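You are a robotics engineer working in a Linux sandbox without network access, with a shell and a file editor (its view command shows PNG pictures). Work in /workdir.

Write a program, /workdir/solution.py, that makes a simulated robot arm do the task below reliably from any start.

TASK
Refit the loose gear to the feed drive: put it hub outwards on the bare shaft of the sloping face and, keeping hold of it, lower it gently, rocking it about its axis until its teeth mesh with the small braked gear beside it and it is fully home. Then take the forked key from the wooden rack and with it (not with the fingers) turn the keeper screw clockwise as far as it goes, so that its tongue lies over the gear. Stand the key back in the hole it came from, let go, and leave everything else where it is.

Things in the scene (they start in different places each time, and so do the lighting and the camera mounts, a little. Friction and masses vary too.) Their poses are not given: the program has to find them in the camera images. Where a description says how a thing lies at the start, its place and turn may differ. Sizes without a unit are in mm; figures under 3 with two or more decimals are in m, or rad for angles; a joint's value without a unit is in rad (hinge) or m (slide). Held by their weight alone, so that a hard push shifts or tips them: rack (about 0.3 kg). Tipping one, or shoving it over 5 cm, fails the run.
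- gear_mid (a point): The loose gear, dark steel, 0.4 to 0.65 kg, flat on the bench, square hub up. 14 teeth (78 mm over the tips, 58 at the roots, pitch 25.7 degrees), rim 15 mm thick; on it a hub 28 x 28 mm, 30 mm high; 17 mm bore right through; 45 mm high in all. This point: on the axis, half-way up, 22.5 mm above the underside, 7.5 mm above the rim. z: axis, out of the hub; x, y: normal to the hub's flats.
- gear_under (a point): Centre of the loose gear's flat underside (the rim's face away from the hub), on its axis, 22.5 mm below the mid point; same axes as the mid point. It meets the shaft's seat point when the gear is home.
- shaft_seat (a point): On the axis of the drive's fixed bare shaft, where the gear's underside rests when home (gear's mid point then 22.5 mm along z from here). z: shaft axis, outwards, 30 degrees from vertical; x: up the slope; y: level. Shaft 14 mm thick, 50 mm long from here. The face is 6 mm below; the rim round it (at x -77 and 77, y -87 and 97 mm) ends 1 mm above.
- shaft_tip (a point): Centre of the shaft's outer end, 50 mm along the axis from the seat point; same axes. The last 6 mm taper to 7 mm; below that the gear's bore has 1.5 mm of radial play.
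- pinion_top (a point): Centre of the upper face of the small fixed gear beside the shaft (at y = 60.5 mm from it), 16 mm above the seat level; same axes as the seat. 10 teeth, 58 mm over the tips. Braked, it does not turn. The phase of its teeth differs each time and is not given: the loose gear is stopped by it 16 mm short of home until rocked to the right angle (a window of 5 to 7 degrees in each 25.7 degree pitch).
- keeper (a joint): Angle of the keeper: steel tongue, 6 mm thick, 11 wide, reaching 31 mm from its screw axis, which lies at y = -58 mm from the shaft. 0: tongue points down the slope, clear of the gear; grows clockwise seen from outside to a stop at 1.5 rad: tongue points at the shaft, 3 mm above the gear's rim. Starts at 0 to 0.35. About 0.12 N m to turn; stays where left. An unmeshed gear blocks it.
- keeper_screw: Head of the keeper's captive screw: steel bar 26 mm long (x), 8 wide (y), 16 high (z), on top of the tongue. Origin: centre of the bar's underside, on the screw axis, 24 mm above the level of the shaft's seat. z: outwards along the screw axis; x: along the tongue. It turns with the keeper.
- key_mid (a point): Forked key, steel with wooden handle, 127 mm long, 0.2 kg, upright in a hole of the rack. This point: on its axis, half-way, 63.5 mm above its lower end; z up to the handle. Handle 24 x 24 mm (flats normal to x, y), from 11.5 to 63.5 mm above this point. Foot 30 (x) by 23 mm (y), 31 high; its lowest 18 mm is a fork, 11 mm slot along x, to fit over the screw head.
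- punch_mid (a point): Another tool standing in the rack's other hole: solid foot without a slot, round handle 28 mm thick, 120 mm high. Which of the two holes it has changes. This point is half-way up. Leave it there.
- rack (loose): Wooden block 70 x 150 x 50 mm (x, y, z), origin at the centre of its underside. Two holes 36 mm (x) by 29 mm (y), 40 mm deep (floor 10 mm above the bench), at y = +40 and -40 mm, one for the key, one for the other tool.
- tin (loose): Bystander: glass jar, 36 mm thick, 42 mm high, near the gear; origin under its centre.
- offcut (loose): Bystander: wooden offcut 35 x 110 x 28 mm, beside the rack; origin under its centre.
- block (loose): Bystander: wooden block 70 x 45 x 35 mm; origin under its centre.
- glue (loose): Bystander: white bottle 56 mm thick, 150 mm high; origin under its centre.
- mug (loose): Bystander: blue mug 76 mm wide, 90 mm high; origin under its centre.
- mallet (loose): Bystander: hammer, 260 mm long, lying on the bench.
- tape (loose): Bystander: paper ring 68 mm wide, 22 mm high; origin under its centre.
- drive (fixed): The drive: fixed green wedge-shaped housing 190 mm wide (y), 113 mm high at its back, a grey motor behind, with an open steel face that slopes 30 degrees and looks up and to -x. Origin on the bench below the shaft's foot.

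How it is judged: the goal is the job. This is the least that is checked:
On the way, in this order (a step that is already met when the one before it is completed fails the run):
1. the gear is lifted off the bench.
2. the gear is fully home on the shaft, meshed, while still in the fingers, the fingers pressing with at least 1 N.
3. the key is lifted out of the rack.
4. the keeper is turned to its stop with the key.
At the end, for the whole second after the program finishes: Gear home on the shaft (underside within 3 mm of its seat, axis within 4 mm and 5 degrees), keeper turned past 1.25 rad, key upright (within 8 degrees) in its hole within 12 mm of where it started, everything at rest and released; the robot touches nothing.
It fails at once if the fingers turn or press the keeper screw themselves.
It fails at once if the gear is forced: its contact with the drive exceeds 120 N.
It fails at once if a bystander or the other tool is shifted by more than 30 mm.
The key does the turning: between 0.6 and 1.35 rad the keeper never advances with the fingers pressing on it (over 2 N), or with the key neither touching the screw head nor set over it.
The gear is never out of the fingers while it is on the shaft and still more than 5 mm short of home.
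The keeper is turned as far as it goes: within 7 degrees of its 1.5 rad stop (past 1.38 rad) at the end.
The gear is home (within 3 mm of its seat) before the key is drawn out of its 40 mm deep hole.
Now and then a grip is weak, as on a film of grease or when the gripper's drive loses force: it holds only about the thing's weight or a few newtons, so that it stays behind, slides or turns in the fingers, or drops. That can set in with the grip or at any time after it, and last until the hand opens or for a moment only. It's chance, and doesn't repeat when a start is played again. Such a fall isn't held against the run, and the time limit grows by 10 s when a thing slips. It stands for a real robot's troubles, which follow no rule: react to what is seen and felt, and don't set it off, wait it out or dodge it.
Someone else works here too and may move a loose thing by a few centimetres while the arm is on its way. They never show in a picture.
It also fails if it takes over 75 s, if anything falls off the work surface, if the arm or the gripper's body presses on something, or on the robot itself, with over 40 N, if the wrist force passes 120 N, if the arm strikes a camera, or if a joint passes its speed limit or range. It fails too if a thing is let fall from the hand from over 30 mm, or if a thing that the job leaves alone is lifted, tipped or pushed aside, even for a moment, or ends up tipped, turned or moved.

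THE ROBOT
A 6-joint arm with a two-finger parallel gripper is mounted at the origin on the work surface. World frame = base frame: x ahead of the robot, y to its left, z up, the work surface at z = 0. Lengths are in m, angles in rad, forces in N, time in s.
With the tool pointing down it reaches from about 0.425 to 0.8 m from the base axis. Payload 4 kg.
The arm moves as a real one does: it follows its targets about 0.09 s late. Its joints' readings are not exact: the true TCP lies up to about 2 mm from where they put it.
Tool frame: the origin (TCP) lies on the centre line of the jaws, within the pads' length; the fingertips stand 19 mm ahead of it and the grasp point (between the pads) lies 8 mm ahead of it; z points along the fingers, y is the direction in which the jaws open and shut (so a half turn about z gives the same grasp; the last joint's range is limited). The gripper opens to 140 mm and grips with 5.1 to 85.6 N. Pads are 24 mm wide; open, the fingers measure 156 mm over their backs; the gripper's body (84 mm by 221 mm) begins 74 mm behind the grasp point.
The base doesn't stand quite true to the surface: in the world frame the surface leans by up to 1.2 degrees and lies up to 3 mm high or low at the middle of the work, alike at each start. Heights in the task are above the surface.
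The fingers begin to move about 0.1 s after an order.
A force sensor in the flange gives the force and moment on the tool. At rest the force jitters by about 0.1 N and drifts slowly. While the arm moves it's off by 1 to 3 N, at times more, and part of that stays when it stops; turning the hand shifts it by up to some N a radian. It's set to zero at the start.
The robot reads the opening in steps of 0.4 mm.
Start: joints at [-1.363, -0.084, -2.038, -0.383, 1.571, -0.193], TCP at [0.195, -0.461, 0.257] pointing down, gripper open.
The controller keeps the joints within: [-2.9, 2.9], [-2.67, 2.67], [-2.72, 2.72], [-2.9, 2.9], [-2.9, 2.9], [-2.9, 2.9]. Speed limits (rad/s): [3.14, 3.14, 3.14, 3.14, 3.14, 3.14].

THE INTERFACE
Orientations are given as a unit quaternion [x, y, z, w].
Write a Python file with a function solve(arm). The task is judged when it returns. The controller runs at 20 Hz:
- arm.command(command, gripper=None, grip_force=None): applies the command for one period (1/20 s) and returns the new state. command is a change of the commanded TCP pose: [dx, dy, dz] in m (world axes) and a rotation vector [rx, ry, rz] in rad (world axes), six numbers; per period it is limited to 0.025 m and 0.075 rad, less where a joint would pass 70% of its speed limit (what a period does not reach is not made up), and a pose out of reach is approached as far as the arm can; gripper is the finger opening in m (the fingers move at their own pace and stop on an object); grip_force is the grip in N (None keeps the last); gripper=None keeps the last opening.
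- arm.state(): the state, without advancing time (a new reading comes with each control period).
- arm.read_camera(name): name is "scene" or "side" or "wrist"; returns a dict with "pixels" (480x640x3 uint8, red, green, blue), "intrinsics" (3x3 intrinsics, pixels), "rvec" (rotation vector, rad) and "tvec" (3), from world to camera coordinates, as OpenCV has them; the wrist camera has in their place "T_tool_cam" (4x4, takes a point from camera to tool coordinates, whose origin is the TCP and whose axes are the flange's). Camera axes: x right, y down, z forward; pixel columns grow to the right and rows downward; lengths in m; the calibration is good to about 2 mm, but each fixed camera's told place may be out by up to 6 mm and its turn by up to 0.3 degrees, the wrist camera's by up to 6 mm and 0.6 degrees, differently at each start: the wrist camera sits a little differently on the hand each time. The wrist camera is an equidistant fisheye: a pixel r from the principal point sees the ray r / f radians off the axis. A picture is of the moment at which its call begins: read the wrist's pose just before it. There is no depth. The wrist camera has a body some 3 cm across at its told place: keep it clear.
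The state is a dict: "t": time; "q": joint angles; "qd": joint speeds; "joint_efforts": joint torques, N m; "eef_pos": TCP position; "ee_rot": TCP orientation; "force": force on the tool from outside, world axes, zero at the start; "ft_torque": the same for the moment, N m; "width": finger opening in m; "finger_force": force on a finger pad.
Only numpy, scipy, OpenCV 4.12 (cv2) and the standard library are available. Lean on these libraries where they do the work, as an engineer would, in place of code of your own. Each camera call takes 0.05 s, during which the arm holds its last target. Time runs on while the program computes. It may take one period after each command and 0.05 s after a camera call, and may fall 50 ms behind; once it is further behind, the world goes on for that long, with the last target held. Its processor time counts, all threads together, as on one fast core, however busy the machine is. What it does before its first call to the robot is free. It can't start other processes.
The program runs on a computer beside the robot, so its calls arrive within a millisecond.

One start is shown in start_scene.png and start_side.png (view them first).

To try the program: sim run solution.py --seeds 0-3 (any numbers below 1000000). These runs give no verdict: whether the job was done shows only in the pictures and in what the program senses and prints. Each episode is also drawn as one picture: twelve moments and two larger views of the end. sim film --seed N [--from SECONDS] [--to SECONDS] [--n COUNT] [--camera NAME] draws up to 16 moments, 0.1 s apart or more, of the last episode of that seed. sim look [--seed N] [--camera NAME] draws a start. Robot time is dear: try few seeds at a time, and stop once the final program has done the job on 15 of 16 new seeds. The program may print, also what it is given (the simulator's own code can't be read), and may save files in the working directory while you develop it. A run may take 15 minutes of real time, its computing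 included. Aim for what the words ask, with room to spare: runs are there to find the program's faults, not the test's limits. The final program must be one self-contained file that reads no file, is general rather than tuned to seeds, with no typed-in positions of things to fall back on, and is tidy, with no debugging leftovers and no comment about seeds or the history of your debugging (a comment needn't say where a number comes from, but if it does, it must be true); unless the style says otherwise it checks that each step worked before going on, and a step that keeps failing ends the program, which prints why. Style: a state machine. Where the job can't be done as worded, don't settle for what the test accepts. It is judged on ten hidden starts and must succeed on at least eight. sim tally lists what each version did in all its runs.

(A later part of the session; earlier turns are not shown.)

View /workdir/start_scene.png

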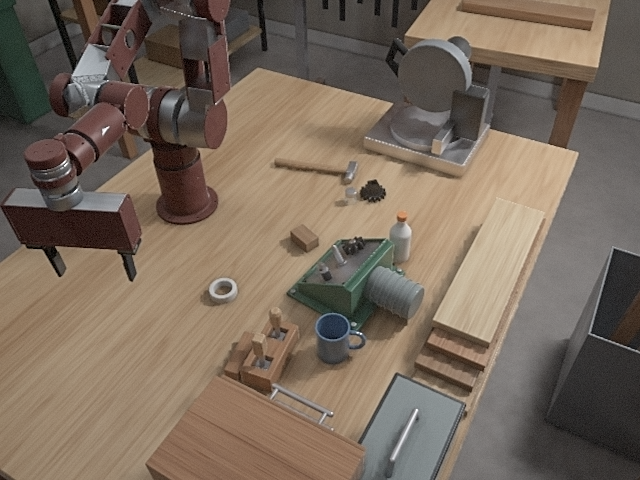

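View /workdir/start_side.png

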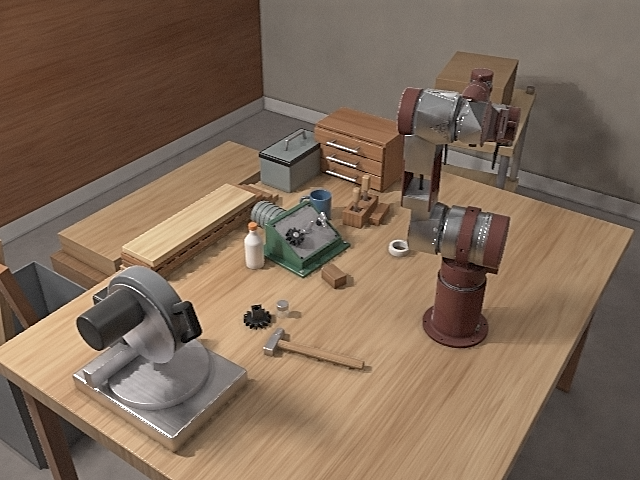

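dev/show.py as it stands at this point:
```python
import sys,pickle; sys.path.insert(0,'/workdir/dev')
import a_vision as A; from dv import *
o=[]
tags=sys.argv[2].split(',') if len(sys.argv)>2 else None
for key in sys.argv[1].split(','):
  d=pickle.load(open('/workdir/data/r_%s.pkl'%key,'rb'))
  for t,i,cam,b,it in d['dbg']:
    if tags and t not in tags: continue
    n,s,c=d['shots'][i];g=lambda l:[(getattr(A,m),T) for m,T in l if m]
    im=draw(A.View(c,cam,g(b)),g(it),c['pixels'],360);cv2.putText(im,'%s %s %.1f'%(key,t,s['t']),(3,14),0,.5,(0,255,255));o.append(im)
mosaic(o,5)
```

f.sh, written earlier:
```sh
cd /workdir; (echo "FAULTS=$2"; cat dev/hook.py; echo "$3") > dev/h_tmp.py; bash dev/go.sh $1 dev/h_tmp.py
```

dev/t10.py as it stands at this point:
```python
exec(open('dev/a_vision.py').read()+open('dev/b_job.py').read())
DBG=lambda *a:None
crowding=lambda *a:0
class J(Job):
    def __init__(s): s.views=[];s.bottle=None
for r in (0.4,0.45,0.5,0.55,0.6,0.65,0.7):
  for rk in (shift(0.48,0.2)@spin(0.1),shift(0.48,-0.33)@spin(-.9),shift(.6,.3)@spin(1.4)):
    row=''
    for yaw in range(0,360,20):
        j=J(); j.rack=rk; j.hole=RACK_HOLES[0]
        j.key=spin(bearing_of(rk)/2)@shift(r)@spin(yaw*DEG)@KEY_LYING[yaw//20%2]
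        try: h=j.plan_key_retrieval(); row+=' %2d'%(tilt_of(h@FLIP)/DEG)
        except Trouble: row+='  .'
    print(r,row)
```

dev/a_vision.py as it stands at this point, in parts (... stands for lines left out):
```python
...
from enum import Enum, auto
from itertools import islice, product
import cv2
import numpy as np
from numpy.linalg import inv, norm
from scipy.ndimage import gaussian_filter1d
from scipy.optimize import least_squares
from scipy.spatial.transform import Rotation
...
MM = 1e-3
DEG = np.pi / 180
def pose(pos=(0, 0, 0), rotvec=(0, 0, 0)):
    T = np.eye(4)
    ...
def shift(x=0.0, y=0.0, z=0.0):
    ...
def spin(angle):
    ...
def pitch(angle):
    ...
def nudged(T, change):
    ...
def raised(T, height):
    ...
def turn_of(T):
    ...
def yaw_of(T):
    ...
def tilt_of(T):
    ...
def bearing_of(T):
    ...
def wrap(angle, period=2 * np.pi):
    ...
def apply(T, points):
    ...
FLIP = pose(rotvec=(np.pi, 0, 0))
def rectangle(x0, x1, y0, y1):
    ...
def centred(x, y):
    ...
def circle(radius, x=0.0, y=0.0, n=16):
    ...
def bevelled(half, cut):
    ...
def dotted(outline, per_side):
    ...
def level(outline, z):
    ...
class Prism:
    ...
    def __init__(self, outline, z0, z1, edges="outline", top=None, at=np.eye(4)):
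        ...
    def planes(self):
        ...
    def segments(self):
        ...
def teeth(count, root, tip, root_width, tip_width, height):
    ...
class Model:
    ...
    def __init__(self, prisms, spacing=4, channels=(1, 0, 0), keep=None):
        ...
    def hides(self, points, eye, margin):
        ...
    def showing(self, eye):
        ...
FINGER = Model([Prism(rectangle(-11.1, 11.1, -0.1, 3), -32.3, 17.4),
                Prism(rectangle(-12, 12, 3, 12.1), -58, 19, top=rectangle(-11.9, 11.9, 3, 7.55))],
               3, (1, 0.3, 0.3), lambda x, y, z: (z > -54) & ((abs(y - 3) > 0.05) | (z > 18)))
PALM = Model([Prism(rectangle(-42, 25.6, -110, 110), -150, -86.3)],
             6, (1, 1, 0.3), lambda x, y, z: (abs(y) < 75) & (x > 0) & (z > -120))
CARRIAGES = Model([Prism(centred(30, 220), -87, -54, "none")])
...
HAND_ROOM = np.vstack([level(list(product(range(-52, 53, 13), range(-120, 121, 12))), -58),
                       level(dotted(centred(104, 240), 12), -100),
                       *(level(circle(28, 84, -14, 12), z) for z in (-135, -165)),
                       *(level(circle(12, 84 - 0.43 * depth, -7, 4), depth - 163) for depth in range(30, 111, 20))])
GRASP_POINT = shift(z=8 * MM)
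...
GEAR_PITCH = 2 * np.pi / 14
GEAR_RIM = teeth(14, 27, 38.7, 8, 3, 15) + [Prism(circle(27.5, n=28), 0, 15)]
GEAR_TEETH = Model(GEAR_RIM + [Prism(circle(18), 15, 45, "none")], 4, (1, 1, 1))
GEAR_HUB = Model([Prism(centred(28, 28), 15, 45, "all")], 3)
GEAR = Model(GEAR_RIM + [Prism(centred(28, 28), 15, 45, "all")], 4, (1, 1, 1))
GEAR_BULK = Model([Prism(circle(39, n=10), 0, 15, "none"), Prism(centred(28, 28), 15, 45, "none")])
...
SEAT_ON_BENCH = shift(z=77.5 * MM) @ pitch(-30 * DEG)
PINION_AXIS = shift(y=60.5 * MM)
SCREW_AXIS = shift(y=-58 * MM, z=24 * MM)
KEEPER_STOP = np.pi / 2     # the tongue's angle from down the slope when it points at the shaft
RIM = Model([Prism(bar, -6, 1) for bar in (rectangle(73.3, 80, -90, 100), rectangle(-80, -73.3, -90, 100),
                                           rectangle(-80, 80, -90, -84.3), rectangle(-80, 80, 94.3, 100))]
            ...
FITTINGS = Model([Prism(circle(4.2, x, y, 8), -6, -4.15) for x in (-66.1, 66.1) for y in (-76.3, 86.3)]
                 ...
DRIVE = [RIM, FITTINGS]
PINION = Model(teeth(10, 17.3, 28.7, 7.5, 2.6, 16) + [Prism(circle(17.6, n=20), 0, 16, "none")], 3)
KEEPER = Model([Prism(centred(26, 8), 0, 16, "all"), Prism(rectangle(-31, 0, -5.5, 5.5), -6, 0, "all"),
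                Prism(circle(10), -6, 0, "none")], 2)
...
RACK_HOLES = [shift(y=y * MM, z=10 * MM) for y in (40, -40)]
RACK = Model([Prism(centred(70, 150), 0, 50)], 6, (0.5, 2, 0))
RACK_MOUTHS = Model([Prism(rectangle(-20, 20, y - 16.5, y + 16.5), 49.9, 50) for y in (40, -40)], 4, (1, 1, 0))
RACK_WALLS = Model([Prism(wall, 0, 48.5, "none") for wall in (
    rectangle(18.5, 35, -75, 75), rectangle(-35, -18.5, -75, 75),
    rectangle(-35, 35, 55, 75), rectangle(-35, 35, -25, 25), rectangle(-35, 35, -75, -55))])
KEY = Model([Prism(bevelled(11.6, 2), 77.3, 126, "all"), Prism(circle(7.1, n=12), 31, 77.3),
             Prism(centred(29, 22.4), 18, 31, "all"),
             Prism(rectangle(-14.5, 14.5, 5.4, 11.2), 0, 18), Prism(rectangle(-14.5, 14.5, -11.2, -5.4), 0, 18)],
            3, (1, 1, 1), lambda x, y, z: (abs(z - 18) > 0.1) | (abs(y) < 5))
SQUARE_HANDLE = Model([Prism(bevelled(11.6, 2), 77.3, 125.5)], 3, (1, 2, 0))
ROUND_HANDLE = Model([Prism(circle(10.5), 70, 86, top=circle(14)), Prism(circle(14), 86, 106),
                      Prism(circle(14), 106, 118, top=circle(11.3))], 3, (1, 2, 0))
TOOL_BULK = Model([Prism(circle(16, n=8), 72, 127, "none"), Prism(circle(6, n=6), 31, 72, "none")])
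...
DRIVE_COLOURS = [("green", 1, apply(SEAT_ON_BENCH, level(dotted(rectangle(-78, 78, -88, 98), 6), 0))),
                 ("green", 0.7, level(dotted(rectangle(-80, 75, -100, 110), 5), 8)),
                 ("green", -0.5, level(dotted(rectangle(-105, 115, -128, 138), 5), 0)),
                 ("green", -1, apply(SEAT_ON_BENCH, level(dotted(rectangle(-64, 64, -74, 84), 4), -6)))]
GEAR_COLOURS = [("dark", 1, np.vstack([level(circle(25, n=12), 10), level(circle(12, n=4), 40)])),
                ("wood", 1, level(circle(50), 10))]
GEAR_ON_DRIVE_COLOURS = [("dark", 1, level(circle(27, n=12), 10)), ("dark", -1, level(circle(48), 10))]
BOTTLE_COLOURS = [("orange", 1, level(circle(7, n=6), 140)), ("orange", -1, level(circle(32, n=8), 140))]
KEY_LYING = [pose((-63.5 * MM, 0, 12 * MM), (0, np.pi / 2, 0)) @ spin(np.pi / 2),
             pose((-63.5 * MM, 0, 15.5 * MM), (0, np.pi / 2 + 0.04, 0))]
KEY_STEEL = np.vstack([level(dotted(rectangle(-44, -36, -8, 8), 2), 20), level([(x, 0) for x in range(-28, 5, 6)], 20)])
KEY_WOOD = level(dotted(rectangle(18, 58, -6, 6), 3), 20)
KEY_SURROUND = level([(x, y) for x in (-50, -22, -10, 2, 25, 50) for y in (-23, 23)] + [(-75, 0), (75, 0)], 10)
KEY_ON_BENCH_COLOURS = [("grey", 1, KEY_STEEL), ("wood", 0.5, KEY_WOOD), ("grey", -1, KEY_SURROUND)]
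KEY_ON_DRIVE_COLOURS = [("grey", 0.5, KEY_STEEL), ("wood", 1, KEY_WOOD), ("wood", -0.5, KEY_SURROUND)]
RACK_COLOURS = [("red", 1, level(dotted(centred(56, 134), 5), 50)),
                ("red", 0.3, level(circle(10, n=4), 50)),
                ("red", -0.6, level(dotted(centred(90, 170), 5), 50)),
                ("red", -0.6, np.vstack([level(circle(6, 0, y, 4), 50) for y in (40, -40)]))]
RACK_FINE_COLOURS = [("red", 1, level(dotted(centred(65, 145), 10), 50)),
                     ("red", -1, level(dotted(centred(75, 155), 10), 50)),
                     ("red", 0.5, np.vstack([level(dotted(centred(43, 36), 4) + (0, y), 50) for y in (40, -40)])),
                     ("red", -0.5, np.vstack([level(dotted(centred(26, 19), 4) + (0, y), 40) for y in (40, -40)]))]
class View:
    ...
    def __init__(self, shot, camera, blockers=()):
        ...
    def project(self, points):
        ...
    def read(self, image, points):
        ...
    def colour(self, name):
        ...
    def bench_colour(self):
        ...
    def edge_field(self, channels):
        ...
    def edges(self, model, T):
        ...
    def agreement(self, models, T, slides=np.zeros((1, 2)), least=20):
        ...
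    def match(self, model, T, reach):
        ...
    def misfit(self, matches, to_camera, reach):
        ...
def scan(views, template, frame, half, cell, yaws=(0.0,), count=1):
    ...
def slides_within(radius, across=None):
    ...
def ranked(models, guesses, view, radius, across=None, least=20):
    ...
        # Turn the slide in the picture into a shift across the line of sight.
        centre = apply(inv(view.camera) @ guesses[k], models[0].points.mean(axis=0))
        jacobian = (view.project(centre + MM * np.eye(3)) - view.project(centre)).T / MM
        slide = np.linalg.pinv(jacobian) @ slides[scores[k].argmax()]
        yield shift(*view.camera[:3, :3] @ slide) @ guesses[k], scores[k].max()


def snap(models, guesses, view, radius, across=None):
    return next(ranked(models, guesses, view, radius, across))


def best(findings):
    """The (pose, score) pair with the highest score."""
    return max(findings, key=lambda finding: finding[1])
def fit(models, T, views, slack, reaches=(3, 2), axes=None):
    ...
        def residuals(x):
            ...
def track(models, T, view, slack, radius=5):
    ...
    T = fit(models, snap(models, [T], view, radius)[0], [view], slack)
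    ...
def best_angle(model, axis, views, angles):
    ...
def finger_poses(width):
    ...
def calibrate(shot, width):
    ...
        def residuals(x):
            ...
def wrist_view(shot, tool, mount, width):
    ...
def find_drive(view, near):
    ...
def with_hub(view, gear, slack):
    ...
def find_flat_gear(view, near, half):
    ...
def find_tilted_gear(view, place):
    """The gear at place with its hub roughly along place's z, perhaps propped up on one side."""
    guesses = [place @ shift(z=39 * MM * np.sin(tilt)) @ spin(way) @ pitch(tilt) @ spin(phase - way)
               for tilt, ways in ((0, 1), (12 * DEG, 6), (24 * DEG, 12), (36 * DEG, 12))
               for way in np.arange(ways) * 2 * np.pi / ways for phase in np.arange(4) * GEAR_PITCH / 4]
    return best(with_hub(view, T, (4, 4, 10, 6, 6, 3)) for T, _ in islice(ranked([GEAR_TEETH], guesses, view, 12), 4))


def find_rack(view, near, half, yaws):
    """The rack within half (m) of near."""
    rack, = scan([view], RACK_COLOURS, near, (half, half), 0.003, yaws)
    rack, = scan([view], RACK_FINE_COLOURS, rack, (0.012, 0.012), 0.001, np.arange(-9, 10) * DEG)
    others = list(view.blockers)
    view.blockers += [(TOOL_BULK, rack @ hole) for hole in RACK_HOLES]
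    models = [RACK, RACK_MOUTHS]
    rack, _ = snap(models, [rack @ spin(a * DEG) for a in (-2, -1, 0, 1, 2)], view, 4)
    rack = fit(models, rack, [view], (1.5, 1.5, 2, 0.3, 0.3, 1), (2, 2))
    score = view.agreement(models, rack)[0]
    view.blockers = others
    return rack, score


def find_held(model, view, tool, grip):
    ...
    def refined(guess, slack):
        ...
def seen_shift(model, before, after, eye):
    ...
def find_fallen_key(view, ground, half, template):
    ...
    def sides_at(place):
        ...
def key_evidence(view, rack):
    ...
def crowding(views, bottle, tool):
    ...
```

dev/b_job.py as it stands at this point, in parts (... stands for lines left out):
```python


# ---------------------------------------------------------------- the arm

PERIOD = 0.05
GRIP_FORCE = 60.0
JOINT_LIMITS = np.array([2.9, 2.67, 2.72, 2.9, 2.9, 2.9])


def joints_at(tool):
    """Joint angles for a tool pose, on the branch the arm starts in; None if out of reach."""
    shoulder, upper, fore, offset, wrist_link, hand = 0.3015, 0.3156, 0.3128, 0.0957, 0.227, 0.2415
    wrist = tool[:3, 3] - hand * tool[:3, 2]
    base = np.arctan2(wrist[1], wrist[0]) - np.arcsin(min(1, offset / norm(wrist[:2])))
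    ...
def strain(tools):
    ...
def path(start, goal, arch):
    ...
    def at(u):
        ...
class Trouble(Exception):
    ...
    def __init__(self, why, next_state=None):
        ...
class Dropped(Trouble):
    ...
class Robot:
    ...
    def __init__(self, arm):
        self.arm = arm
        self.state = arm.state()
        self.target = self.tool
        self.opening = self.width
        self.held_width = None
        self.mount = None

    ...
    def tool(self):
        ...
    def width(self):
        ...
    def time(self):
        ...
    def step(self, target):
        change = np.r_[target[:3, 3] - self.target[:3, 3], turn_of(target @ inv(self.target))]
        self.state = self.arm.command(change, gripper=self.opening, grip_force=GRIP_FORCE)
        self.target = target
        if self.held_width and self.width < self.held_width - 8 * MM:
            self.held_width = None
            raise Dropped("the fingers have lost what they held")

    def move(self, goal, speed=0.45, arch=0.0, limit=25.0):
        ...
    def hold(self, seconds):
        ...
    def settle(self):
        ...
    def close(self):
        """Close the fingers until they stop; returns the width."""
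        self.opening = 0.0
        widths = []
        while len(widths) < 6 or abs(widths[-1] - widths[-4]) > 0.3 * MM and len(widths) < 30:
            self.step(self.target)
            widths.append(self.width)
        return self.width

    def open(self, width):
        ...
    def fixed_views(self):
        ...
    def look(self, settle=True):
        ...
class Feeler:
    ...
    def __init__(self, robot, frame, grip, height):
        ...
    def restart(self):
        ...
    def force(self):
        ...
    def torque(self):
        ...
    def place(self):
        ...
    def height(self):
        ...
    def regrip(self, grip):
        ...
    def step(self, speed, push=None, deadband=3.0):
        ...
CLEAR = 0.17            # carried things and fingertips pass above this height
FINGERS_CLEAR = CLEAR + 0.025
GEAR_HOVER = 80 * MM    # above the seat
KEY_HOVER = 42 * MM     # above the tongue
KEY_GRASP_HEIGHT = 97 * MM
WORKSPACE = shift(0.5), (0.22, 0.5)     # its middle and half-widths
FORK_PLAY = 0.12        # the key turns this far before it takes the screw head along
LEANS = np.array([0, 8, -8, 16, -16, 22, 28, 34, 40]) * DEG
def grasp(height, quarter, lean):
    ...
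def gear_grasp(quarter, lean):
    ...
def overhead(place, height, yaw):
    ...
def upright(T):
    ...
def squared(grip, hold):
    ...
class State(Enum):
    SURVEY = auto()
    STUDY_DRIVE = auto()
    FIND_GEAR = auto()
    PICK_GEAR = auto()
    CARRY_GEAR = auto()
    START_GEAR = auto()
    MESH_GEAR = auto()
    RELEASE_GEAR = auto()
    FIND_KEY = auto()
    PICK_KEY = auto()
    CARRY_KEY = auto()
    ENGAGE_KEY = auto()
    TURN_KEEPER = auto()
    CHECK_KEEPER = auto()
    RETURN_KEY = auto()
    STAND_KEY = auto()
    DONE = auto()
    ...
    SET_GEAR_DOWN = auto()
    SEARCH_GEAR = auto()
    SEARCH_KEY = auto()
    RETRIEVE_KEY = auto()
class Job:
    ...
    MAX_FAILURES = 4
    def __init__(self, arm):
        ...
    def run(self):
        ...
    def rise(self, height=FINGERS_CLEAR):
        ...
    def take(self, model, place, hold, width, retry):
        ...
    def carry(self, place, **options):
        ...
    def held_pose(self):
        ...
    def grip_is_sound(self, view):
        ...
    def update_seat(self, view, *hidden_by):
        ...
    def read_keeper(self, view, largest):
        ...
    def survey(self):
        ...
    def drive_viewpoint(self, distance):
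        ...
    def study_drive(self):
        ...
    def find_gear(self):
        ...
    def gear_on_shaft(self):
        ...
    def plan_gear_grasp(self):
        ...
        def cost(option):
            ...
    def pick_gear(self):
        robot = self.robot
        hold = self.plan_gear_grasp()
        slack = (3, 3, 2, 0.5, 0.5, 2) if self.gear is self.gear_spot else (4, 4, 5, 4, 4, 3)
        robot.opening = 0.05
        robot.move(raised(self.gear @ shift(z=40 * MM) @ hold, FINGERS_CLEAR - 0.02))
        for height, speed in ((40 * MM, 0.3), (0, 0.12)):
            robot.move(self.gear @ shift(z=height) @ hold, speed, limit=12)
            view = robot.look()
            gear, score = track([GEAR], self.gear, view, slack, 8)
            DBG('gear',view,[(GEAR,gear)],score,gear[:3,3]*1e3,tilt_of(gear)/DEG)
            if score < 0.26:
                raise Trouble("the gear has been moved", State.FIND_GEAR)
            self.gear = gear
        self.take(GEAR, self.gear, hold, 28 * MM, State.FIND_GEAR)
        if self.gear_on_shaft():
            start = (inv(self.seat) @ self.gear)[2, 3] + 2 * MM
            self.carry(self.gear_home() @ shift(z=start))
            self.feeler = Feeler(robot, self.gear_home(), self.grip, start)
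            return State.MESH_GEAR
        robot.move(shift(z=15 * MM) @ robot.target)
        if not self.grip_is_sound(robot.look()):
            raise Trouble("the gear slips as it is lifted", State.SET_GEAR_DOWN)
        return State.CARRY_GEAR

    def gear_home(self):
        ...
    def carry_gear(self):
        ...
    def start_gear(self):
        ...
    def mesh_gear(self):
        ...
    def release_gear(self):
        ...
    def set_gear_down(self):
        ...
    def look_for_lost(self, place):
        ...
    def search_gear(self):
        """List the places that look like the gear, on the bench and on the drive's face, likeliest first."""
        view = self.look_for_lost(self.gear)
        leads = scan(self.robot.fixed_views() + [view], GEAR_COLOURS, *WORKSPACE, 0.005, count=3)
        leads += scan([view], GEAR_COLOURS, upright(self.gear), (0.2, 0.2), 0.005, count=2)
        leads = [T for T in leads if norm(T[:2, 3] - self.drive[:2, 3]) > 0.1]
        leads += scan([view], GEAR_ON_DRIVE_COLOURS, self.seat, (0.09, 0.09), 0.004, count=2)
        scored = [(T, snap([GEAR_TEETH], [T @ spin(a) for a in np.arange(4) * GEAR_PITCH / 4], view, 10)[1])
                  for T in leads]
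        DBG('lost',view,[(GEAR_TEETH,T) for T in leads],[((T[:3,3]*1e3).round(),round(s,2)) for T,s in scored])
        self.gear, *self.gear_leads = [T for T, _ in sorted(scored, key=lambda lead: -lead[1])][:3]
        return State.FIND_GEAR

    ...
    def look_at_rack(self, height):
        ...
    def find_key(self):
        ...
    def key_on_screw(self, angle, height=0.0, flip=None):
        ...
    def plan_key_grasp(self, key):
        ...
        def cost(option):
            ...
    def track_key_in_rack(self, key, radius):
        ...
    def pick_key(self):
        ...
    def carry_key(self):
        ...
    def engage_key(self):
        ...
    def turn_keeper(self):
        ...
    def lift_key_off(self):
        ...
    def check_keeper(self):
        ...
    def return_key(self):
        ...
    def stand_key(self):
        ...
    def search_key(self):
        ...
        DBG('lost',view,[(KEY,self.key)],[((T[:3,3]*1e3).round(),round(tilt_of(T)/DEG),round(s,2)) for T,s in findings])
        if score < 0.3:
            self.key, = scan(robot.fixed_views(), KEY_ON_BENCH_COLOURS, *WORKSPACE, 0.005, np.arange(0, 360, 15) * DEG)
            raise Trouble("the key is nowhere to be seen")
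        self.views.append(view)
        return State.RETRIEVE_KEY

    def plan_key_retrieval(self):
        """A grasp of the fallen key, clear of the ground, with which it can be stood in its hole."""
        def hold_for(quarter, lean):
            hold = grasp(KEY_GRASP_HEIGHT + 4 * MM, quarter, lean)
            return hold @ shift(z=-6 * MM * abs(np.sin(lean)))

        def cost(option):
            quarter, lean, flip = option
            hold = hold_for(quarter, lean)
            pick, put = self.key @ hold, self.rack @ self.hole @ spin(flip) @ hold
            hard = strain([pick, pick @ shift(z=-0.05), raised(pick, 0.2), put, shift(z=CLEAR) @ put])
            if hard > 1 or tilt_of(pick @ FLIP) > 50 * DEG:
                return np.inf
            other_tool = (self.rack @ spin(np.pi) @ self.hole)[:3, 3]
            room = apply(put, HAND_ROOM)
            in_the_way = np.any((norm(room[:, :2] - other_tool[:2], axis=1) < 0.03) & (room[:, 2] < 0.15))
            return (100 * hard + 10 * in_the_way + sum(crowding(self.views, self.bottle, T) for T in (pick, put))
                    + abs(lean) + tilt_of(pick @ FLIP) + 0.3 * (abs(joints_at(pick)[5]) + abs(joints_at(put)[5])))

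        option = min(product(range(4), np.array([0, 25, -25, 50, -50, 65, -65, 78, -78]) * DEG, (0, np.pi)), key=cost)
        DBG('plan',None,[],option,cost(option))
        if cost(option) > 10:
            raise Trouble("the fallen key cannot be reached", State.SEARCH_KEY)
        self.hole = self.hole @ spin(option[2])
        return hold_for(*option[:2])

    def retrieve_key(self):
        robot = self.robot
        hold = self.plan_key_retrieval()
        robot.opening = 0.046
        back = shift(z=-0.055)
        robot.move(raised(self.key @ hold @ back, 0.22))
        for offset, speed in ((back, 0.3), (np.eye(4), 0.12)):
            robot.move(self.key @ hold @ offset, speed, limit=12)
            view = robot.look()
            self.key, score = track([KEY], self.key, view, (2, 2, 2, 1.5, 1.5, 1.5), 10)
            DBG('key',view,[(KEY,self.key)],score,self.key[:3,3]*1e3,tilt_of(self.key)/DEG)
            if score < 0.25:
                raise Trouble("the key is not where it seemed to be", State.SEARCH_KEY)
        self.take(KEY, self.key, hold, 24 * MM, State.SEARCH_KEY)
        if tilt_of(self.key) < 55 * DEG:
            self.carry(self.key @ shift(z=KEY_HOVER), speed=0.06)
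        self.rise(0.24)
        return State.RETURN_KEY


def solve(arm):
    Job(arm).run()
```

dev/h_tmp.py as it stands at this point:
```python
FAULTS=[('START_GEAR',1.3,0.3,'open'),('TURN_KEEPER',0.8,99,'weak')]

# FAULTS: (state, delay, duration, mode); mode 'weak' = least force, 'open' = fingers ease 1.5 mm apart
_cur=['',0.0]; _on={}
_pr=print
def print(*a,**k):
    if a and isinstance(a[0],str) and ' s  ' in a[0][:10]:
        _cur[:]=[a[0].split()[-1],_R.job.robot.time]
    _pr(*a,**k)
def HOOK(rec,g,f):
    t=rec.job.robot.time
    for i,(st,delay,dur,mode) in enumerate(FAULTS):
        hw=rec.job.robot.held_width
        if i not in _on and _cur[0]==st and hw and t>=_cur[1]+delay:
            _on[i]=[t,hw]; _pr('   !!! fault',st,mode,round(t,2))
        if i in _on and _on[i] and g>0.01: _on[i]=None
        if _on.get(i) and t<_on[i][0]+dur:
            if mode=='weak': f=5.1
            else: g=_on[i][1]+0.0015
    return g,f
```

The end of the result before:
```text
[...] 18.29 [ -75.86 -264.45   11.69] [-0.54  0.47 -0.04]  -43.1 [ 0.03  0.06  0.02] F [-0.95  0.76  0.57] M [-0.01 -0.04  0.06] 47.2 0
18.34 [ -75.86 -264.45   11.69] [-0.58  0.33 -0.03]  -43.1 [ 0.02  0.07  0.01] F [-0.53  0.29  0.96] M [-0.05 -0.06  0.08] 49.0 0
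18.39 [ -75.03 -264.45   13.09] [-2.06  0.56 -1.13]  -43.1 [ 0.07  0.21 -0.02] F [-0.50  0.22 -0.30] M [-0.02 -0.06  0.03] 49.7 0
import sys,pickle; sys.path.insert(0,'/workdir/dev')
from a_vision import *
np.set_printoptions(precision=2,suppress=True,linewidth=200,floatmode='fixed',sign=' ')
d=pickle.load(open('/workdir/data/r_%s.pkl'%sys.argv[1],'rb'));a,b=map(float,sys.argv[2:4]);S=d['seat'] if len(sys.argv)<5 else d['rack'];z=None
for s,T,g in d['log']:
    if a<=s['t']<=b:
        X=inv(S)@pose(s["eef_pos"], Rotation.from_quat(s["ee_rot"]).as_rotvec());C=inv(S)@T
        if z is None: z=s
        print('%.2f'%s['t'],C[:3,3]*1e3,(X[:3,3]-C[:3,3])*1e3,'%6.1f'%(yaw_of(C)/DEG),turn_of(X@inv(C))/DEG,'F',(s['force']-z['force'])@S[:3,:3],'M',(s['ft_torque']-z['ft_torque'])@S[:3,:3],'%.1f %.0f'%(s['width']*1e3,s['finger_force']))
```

```bash
cd /workdir; cat > dev/t11.py <<'EOF'
import pickle,sys
exec(open('dev/a_vision.py').read()+open('dev/b_job.py').read())
np.set_printoptions(precision=2,suppress=True,linewidth=200,legacy='1.25')
d=pickle.load(open('data/r_0929.pkl','rb'))
def tl(s): return pose(s["eef_pos"], Rotation.from_quat(s["ee_rot"]).as_rotvec())
views=[View(c,inv(pose(c["tvec"],c["rvec"]))) for n,s,c in d['shots'] if n!='wrist'][:2]
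for t,i,cam,b,it in d['dbg']:
    if t in('drive','lost','rack'): views.append(View(d['shots'][i][2],cam))
    if t=='lost': key=it[0][1]
bottle,=scan(views[:3],BOTTLE_COLOURS,shift(*d['seat'][:2,3]),(.2,.3),.004)
rack=d['rack'];hole=RACK_HOLES[0]
print(key,bottle[:2,3],rack@hole)
for q,l,f in product(range(4),(25,-25,50,-50,65,-65,78,-78,90,-90),(0,np.pi)):
    hold=grasp(.101,q,l*DEG)@shift(z=-.006*abs(np.sin(l*DEG)))
    pick,put=key@hold,rack@hole@spin(f)@hold
    if tilt_of(pick@FLIP)>50*DEG: continue
    print(q,l,round(f),'tilt',round(tilt_of(pick@FLIP)/DEG),np.array([strain([T]) for T in [pick,pick@shift(z=-.05),raised(pick,.2),put,shift(z=CLEAR)@put]]),np.array([crowding(views,bottle,T) for T in(pick,put)]),joints_at(pick),joints_at(put))
EOF
python3 dev/t11.py; python3 dev/show.py 5142 lost,gear
```

View /workdir/pics/m.png

```text
[[-0.01  0.18  0.98  0.49]
 [-0.01  0.98 -0.18  0.27]
 [-1.   -0.02 -0.01  0.01]
 [ 0.    0.    0.    1.  ]] [0.68 0.2 ] [[-0.99  0.16 -0.    0.44]
 [-0.16 -0.99 -0.    0.32]
 [-0.   -0.    1.    0.01]
 [ 0.    0.    0.    1.  ]]
0 -50 0 tilt 41 [0.   3.14 3.14 0.6  3.14] [13.45  0.04] [ 0.16  1.21 -0.56  0.48  1.78  0.28] [ 0.37  0.95 -0.76  0.73  1.74 -3.  ]
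0 -50 3 tilt 41 [0.   3.14 3.14 0.   0.  ] [13.45  0.  ] [ 0.16  1.21 -0.56  0.48  1.78  0.28] [ 0.61  1.23 -2.19 -2.67  1.23  0.3 ]
0 -65 0 tilt 26 [0.   0.   0.   3.14 3.14] [9.78 0.  ] [ 0.19  0.92 -1.17 -0.1   1.71  0.34] None
0 -65 3 tilt 26 [0.   0.   0.   0.12 0.  ] [9.78 0.  ] [ 0.19  0.92 -1.17 -0.1   1.71  0.34] [ 0.66  1.52 -1.89 -2.92  1.12  0.23]
0 -78 0 tilt 13 [0.   0.   0.   3.14 3.14] [4.93 0.1 ] [ 0.22  0.81 -1.5  -0.53  1.64  0.39] None
0 -78 3 tilt 13 [0.   0.   0.   0.23 0.17] [4.93 0.  ] [ 0.22  0.81 -1.5  -0.53  1.64  0.39] [ 0.69  1.73 -1.55 -3.03  1.06  0.12]
0 -90 0 tilt 1 [0.   0.   0.   3.14 3.14] [1.01 0.09] [ 0.25  0.79 -1.72 -0.92  1.56  0.43] None
0 -90 3 tilt 1 [0.   0.   0.   0.27 0.31] [1.01 0.  ] [ 0.25  0.79 -1.72 -0.92  1.56  0.43] [ 0.69  1.92 -1.15 -3.07  1.04  0.  ]
2 50 0 tilt 41 [0.47 3.14 3.14 0.   3.14] [12.45  0.03] [ 0.16  1.21 -0.56  0.48  1.78 -2.87] [ 0.37  0.95 -0.76  0.73  1.74  0.14]
2 50 3 tilt 41 [0.47 3.14 3.14 0.44 0.44] [12.45  0.  ] [ 0.16  1.21 -0.56  0.48  1.78 -2.87] [ 0.61  1.23 -2.19 -2.67  1.23 -2.84]
2 65 0 tilt 26 [0.4  0.41 0.4  3.14 3.14] [8.28 0.  ] [ 0.19  0.92 -1.17 -0.1   1.71 -2.8 ] None
2 65 3 tilt 26 [0.4  0.41 0.4  0.52 0.52] [8.28 0.  ] [ 0.19  0.92 -1.17 -0.1   1.71 -2.8 ] [ 0.66  1.52 -1.89 -2.92  1.12 -2.92]
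2 78 0 tilt 13 [0.35 0.35 0.35 3.14 3.14] [3.93 0.  ] [ 0.22  0.81 -1.5  -0.53  1.64 -2.75] None
2 78 3 tilt 13 [0.35 0.35 0.35 0.62 0.62] [3.93 0.  ] [ 0.22  0.81 -1.5  -0.53  1.64 -2.75] [ 0.69  1.73 -1.55 -3.03  1.06 -3.02]
2 90 0 tilt 1 [0.31 0.31 0.31 3.14 3.14] [1.01 0.  ] [ 0.25  0.79 -1.72 -0.92  1.56 -2.71] None
2 90 3 tilt 1 [0.31 0.31 0.31 0.74 0.74] [1.01 0.  ] [ 0.25  0.79 -1.72 -0.92  1.56 -2.71] [ 0.69  1.92 -1.15 -3.07  1.04 -3.14]
```

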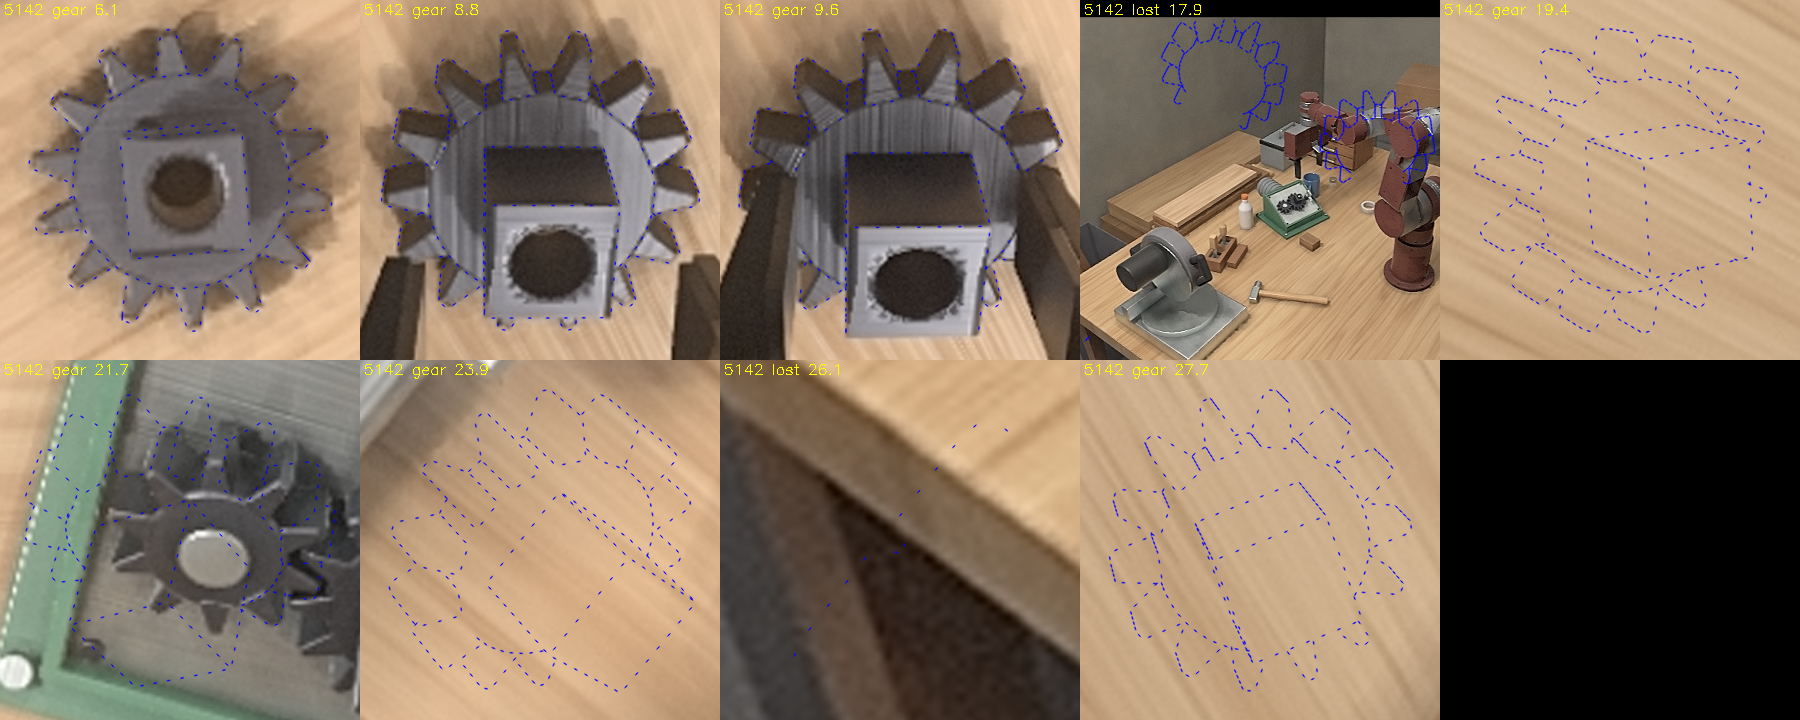

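```bash
cd /workdir; cp dev/b_job.py dev/b_job_v8.py; cp dev/a_vision.py dev/a_vision_v8.py; python3 - <<'EOF'
import re
a=open('dev/a_vision.py').read(); b=open('dev/b_job.py').read()
def rep(s,old,new):
    assert s.count(old)==1,(s.count(old),old); return s.replace(old,new)
a=rep(a,'''def find_rack(view''','''def find_gear_on_shaft(view, seat):
    guesses = [seat @ shift(z=height * MM) @ spin(phase)
               for height in (0, 8, 16, 24, 32) for phase in np.arange(8) * GEAR_PITCH / 8]
    return best(with_hub(view, T, (1.5, 1.5, 4, 2, 2, 3)) for T, _ in islice(ranked([GEAR_TEETH], guesses, view, 3), 3))


def find_rack(view''')
b=rep(b,'''GRIP_FORCE = 60.0
''','''GRIP_FORCE = 60.0
LIGHT_GRIP_FORCE = 5.1
''')
b=rep(b,'''        self.opening = self.width
        self.held_width = None
''','''        self.opening, self.grip_force = self.width, GRIP_FORCE
        self.held_width = None
''')
b=rep(b,'grip_force=GRIP_FORCE)','grip_force=self.grip_force)')
b=rep(b,'''        self.opening = 0.0
        widths''','''        self.opening, self.grip_force = 0.0, GRIP_FORCE
        widths''')
b=rep(b,'''            start = (inv(self.seat) @ self.gear)[2, 3] + 2 * MM
            self.carry(self.gear_home() @ shift(z=start))
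            self.feeler = Feeler(robot, self.gear_home(), self.grip, start)
''','''            start = (inv(self.seat) @ self.held_pose())[2, 3]
            self.feeler = Feeler(robot, self.held_pose() @ shift(z=-start), self.grip, start)
''')
b=rep(b,'''        """List the places that look like the gear, on the bench and on the drive's face, likeliest first."""
        view = self.look_for_lost(self.gear)
''','''        """Look on the shaft; else list the places on the bench and the drive that look like the gear."""
        robot = self.robot
        if norm((self.gear - self.seat)[:2, 3]) < 0.08:
            robot.open(0.05)
            robot.move(robot.target @ shift(z=-0.03))
            robot.move(self.drive_viewpoint(0.12))
            view = robot.look()
            gear, score = find_gear_on_shaft(view, self.seat)
            DBG('lost',view,[(GEAR,gear)],score,(inv(self.seat)@gear)[:3,3]*1e3)
            if score > 0.26:
                self.gear = gear
                return State.PICK_GEAR
        view = self.look_for_lost(self.gear)
''')
b=rep(b,"leads = scan(self.robot.fixed_views() + [view]","leads = scan(robot.fixed_views() + [view]")
b=rep(b,"for a in np.arange(4) * GEAR_PITCH / 4], view, 10)[1])\n                  for T in leads]","for a in np.arange(4) * GEAR_PITCH / 4], view, 10, 150)[1])\n                  for T in leads]")
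a=rep(a,'''def snap(models, guesses, view, radius, across=None):
    return next(ranked(models, guesses, view, radius, across))''','''def snap(models, guesses, view, radius, least=20, across=None):
    return next(ranked(models, guesses, view, radius, across, least))''')
i=b.index('    def plan_key_retrieval'); j=b.index('def solve')
b=b[:i]+'''    def plan_key_retrieval(self):
        """A grasp of the fallen key's handle from as nearly above as there is room for, clear of the ground."""
        def cost(hold):
            pick = self.key @ hold
            if tilt_of(pick @ FLIP) > 45 * DEG:
                return np.inf
            return (100 * strain([pick, pick @ shift(z=-0.05), raised(pick, 0.2)]) + tilt_of(pick @ FLIP)
                    + crowding(self.views, self.bottle, pick) + 0.5 * tilt_of(hold @ FLIP) + 0.3 * hold[2, 0])

        hold = min((grasp(KEY_GRASP_HEIGHT + 12 * MM, quarter, lean) @ shift(z=-4 * MM * abs(np.sin(lean)))
                    for quarter in range(4) for lean in np.arange(-120, 121, 15) * DEG), key=cost)
        DBG('plan',None,[],tilt_of(hold@FLIP)/DEG,hold[2,0],cost(hold))
        if cost(hold) > 6:
            raise Trouble("the fallen key cannot be reached", State.SEARCH_KEY)
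        return hold

    def let_key_swing(self):
        """Lift the lying key in a light grip, so that its own weight swings it upright."""
        robot = self.robot
        robot.grip_force = LIGHT_GRIP_FORCE
        robot.move(raised(robot.target, 0.22), speed=0.2)
        robot.hold(0.4)
        robot.grip_force = GRIP_FORCE
        view = robot.look()
        way = -np.sign(self.grip[0, 2])
        self.grip, score = best(find_held(KEY, view, robot.tool, pitch(way * a * DEG) @ self.grip) for a in (30, 75))
        DBG('held',view,[(KEY,robot.tool@self.grip)],score,tilt_of(self.held_pose())/DEG,self.grip[:3,3]*1e3)
        self.grip = self.first_grip = squared(self.grip, self.hold)

    def retrieve_key(self):
        robot = self.robot
        hold = self.plan_key_retrieval()
        robot.opening = 0.046
        back = shift(z=-0.055)
        robot.move(raised(self.key @ hold @ back, 0.22))
        for offset, speed in ((back, 0.3), (np.eye(4), 0.12)):
            robot.move(self.key @ hold @ offset, speed, limit=12)
            view = robot.look()
            self.key, score = track([KEY], self.key, view, (2, 2, 2, 1.5, 1.5, 1.5), 10)
            DBG('key',view,[(KEY,self.key)],score,self.key[:3,3]*1e3,tilt_of(self.key)/DEG)
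            if score < 0.25:
                raise Trouble("the key is not where it seemed to be", State.SEARCH_KEY)
        self.take(KEY, self.key, hold, 24 * MM, State.SEARCH_KEY)
        if tilt_of(self.key) < 55 * DEG:
            self.carry(self.key @ shift(z=KEY_HOVER), speed=0.06)
            self.rise(0.24)
        else:
            self.let_key_swing()

        def cost(hole):
            put = self.rack @ hole @ inv(self.grip)
            hard = strain([put, shift(z=CLEAR) @ put])
            return 100 * hard + crowding(self.views, self.bottle, put) + 0.3 * abs(wrap(yaw_of(put) - bearing_of(put)))

        self.hole = min((self.hole, self.hole @ spin(np.pi)), key=cost)
        return State.RETURN_KEY


'''+b[j:]
open('dev/a_vision.py','w').write(a); open('dev/b_job.py','w').write(b)
EOF
grep -n "snap(" dev/a_vision.py dev/b_job.py | grep -n across
bash dev/f.sh 12 "[('CARRY_KEY',1.2,0.25,'open')]" | tail -n +25; bash dev/f.sh 13 "[('START_GEAR',1.3,0.3,'open'),('TURN_KEEPER',0.8,99,'weak')]" | tail -n +18
```

```text
1:dev/a_vision.py:448:def snap(models, guesses, view, radius, least=20, across=None):
6:dev/a_vision.py:587:    kept = refined(snap([model], [tool @ grip], view, 2, across=1)[0], 2)
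            # gearhome 0.348 [-1.1   0.32  0.3 ]
     18.9 s  FIND_KEY
            # rack 0.713 [431.03 357.45  -1.09] -170.679 0.046
            # rack 0.692 [431.09 358.38  -2.22] -170.868 0.001
            # evidence 0.501
     21.8 s  PICK_KEY
            # plan (2, 0.0, 3.141592653589793) 0.722 [0.16, 0.18, 0.32, 0.26]
            # key 0.592 [ 0.4  -0.84  0.3 ] [ 0.18  0.17 -1.34]
            # key 0.635 [ 0.42 -0.95  0.64] [ 0.45  0.13 -1.5 ]
            # closed 0.024 59.787
            # held 0.537 [-0.49  0.   -1.89] 0.52 shift 1.351 59.787 23.595
     24.9 s  CARRY_KEY
       !!! fault CARRY_KEY open 26.14
             the fingers have lost what they held
     26.6 s  SEARCH_KEY
            # seat 0.683 [ 0.22 -2.08  0.07] [-0.07 -0.05  0.25]
            # lost [(array([482., 239.,  14.]), 92, 0.66), (array([561.,  70.,  85.]), 82, 0.12)]
     27.9 s  RETRIEVE_KEY
            # plan 120.0 0.866 3.032
            # key 0.662 [479.82 241.39  14.02] 90.809
            # key 0.686 [479.6  242.52  13.86] 90.991
            # closed 0.024 59.954
            # held 0.578 108.888 [-73.44   0.57 -69.33]
     34.0 s  RETURN_KEY
             a pose is out of reach
     34.3 s  RETURN_KEY
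             a pose is out of reach
     34.4 s  RETURN_KEY
             a pose is out of reach
     34.6 s  RETURN_KEY
             a pose is out of reach
    Giving up: RETURN_KEY keeps failing: a pose is out of reach
    rec 0929
seed 12 drawn, picture: /workdir/pics/film_31_12.png
1 run
            # seat 0.674 [-0.58  0.22 -0.06] [ 0.   -0.01 -0.11]
     13.6 s  START_GEAR
       !!! fault START_GEAR open 14.92
             the fingers have lost what they held
     15.5 s  SEARCH_GEAR
            # lost 0.383 [-0.33 -0.26  0.86]
     16.9 s  PICK_GEAR
            # plan (3, -0.13962634015954636) 0.383 [0.12, 0.1, 0.16, 0.1]
            # gear 0.302 [529.1  -43.55  79.24] 30.965
            # gear 0.34 [529.11 -43.09  79.64] 30.579
            # closed 0.028 59.991
     20.4 s  MESH_GEAR
            # home [ 0.03 -0.11  1.19] [0.   0.44 0.36] [-1.8   4.59 11.62] -0.062 2.0
            # held 0.322 [0.3  0.   0.37] -0.576 shift 0.257 59.989 27.588
     20.9 s  RELEASE_GEAR
            # seat 0.697 [-0.44  0.4  -0.38] [-0.01  0.02 -0.05]
            # gearhome 0.37 [-0.59 -0.31  1.54]
     22.1 s  FIND_KEY
            # rack 0.675 [607.27 324.25  -0.33] 17.997 0.063
            # rack 0.58 [606.71 325.27   0.6 ] 17.773 0.001
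            # evidence 0.408
     26.0 s  PICK_KEY
            # plan (3, 0.4886921905584123, 3.141592653589793) 2.456 [0.86, 0.69, 0.9, 0.42]
            # key 0.71 [-2.16 -1.25 -2.08] [-0.02  0.07 -1.1 ]
            # key 0.592 [-1.97 -0.14 -2.56] [-0.07  0.02 -1.47]
            # closed 0.024 60.0
            # held 0.66 [-0.75  0.    2.54] 0.41 shift 0.535 60.0 23.595
     30.4 s  CARRY_KEY
            # held 0.566 [-1.33  0.    1.57] 0.653 shift 1.053 59.999 23.595
            # seat 0.738 [ 1.47 -0.14 -0.63] [-0.04 -0.06  0.11]
     37.1 s  ENGAGE_KEY
            # engaged [-1.31  0.59  0.31] [ 0.    0.   -0.66] [ 1.72  0.26 10.58] 0.0
            # held 0.536 [-1.39  0.    2.35] 1.505 shift 1.58 60.007 23.595
     39.7 s  TURN_KEEPER
       !!! fault TURN_KEEPER weak 40.54
            # turned 1.902 1.88 0.643 0.506 [ 1.37  1.69 -2.47] [0.   0.   1.62] False
     44.0 s  CHECK_KEEPER
            # held 0.503 [-1.05  0.    2.69] -0.994 shift 1.978 5.096 23.958
            # held 0.498 [-0.36  0.    0.53] -2.494 shift 4.1 5.094 23.958
            # seat 0.67 [-0.74 -0.76  0.7 ] [-0.01  0.04  0.05]
            # keeper 1.575 0.495
     45.1 s  RETURN_KEY
            # held 0.626 [0.49 0.   1.64] -4.078 shift 5.656 5.1 23.958
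            # rack 0.679 [-2.76 -1.67 -0.58] 0.41
            # held 0.717 [0.61 0.   2.71] -4.327 shift 5.759 5.099 23.958
     48.5 s  STAND_KEY
            # stood [ 1.47  0.81 -0.72] [ 0.    0.   -2.66] [-1.74  0.55  7.82] 0.0
            # held 0.676 [0.04 0.   3.85] -3.835 shift 5.319 5.104 23.958
            # key 0.728 [ 0.85  0.29 -1.02] [ 0.1   0.12 -0.71]
     52.6 s  done
    rec 5142
seed 13 drawn, picture: /workdir/pics/film_32_13.png
1 run
```

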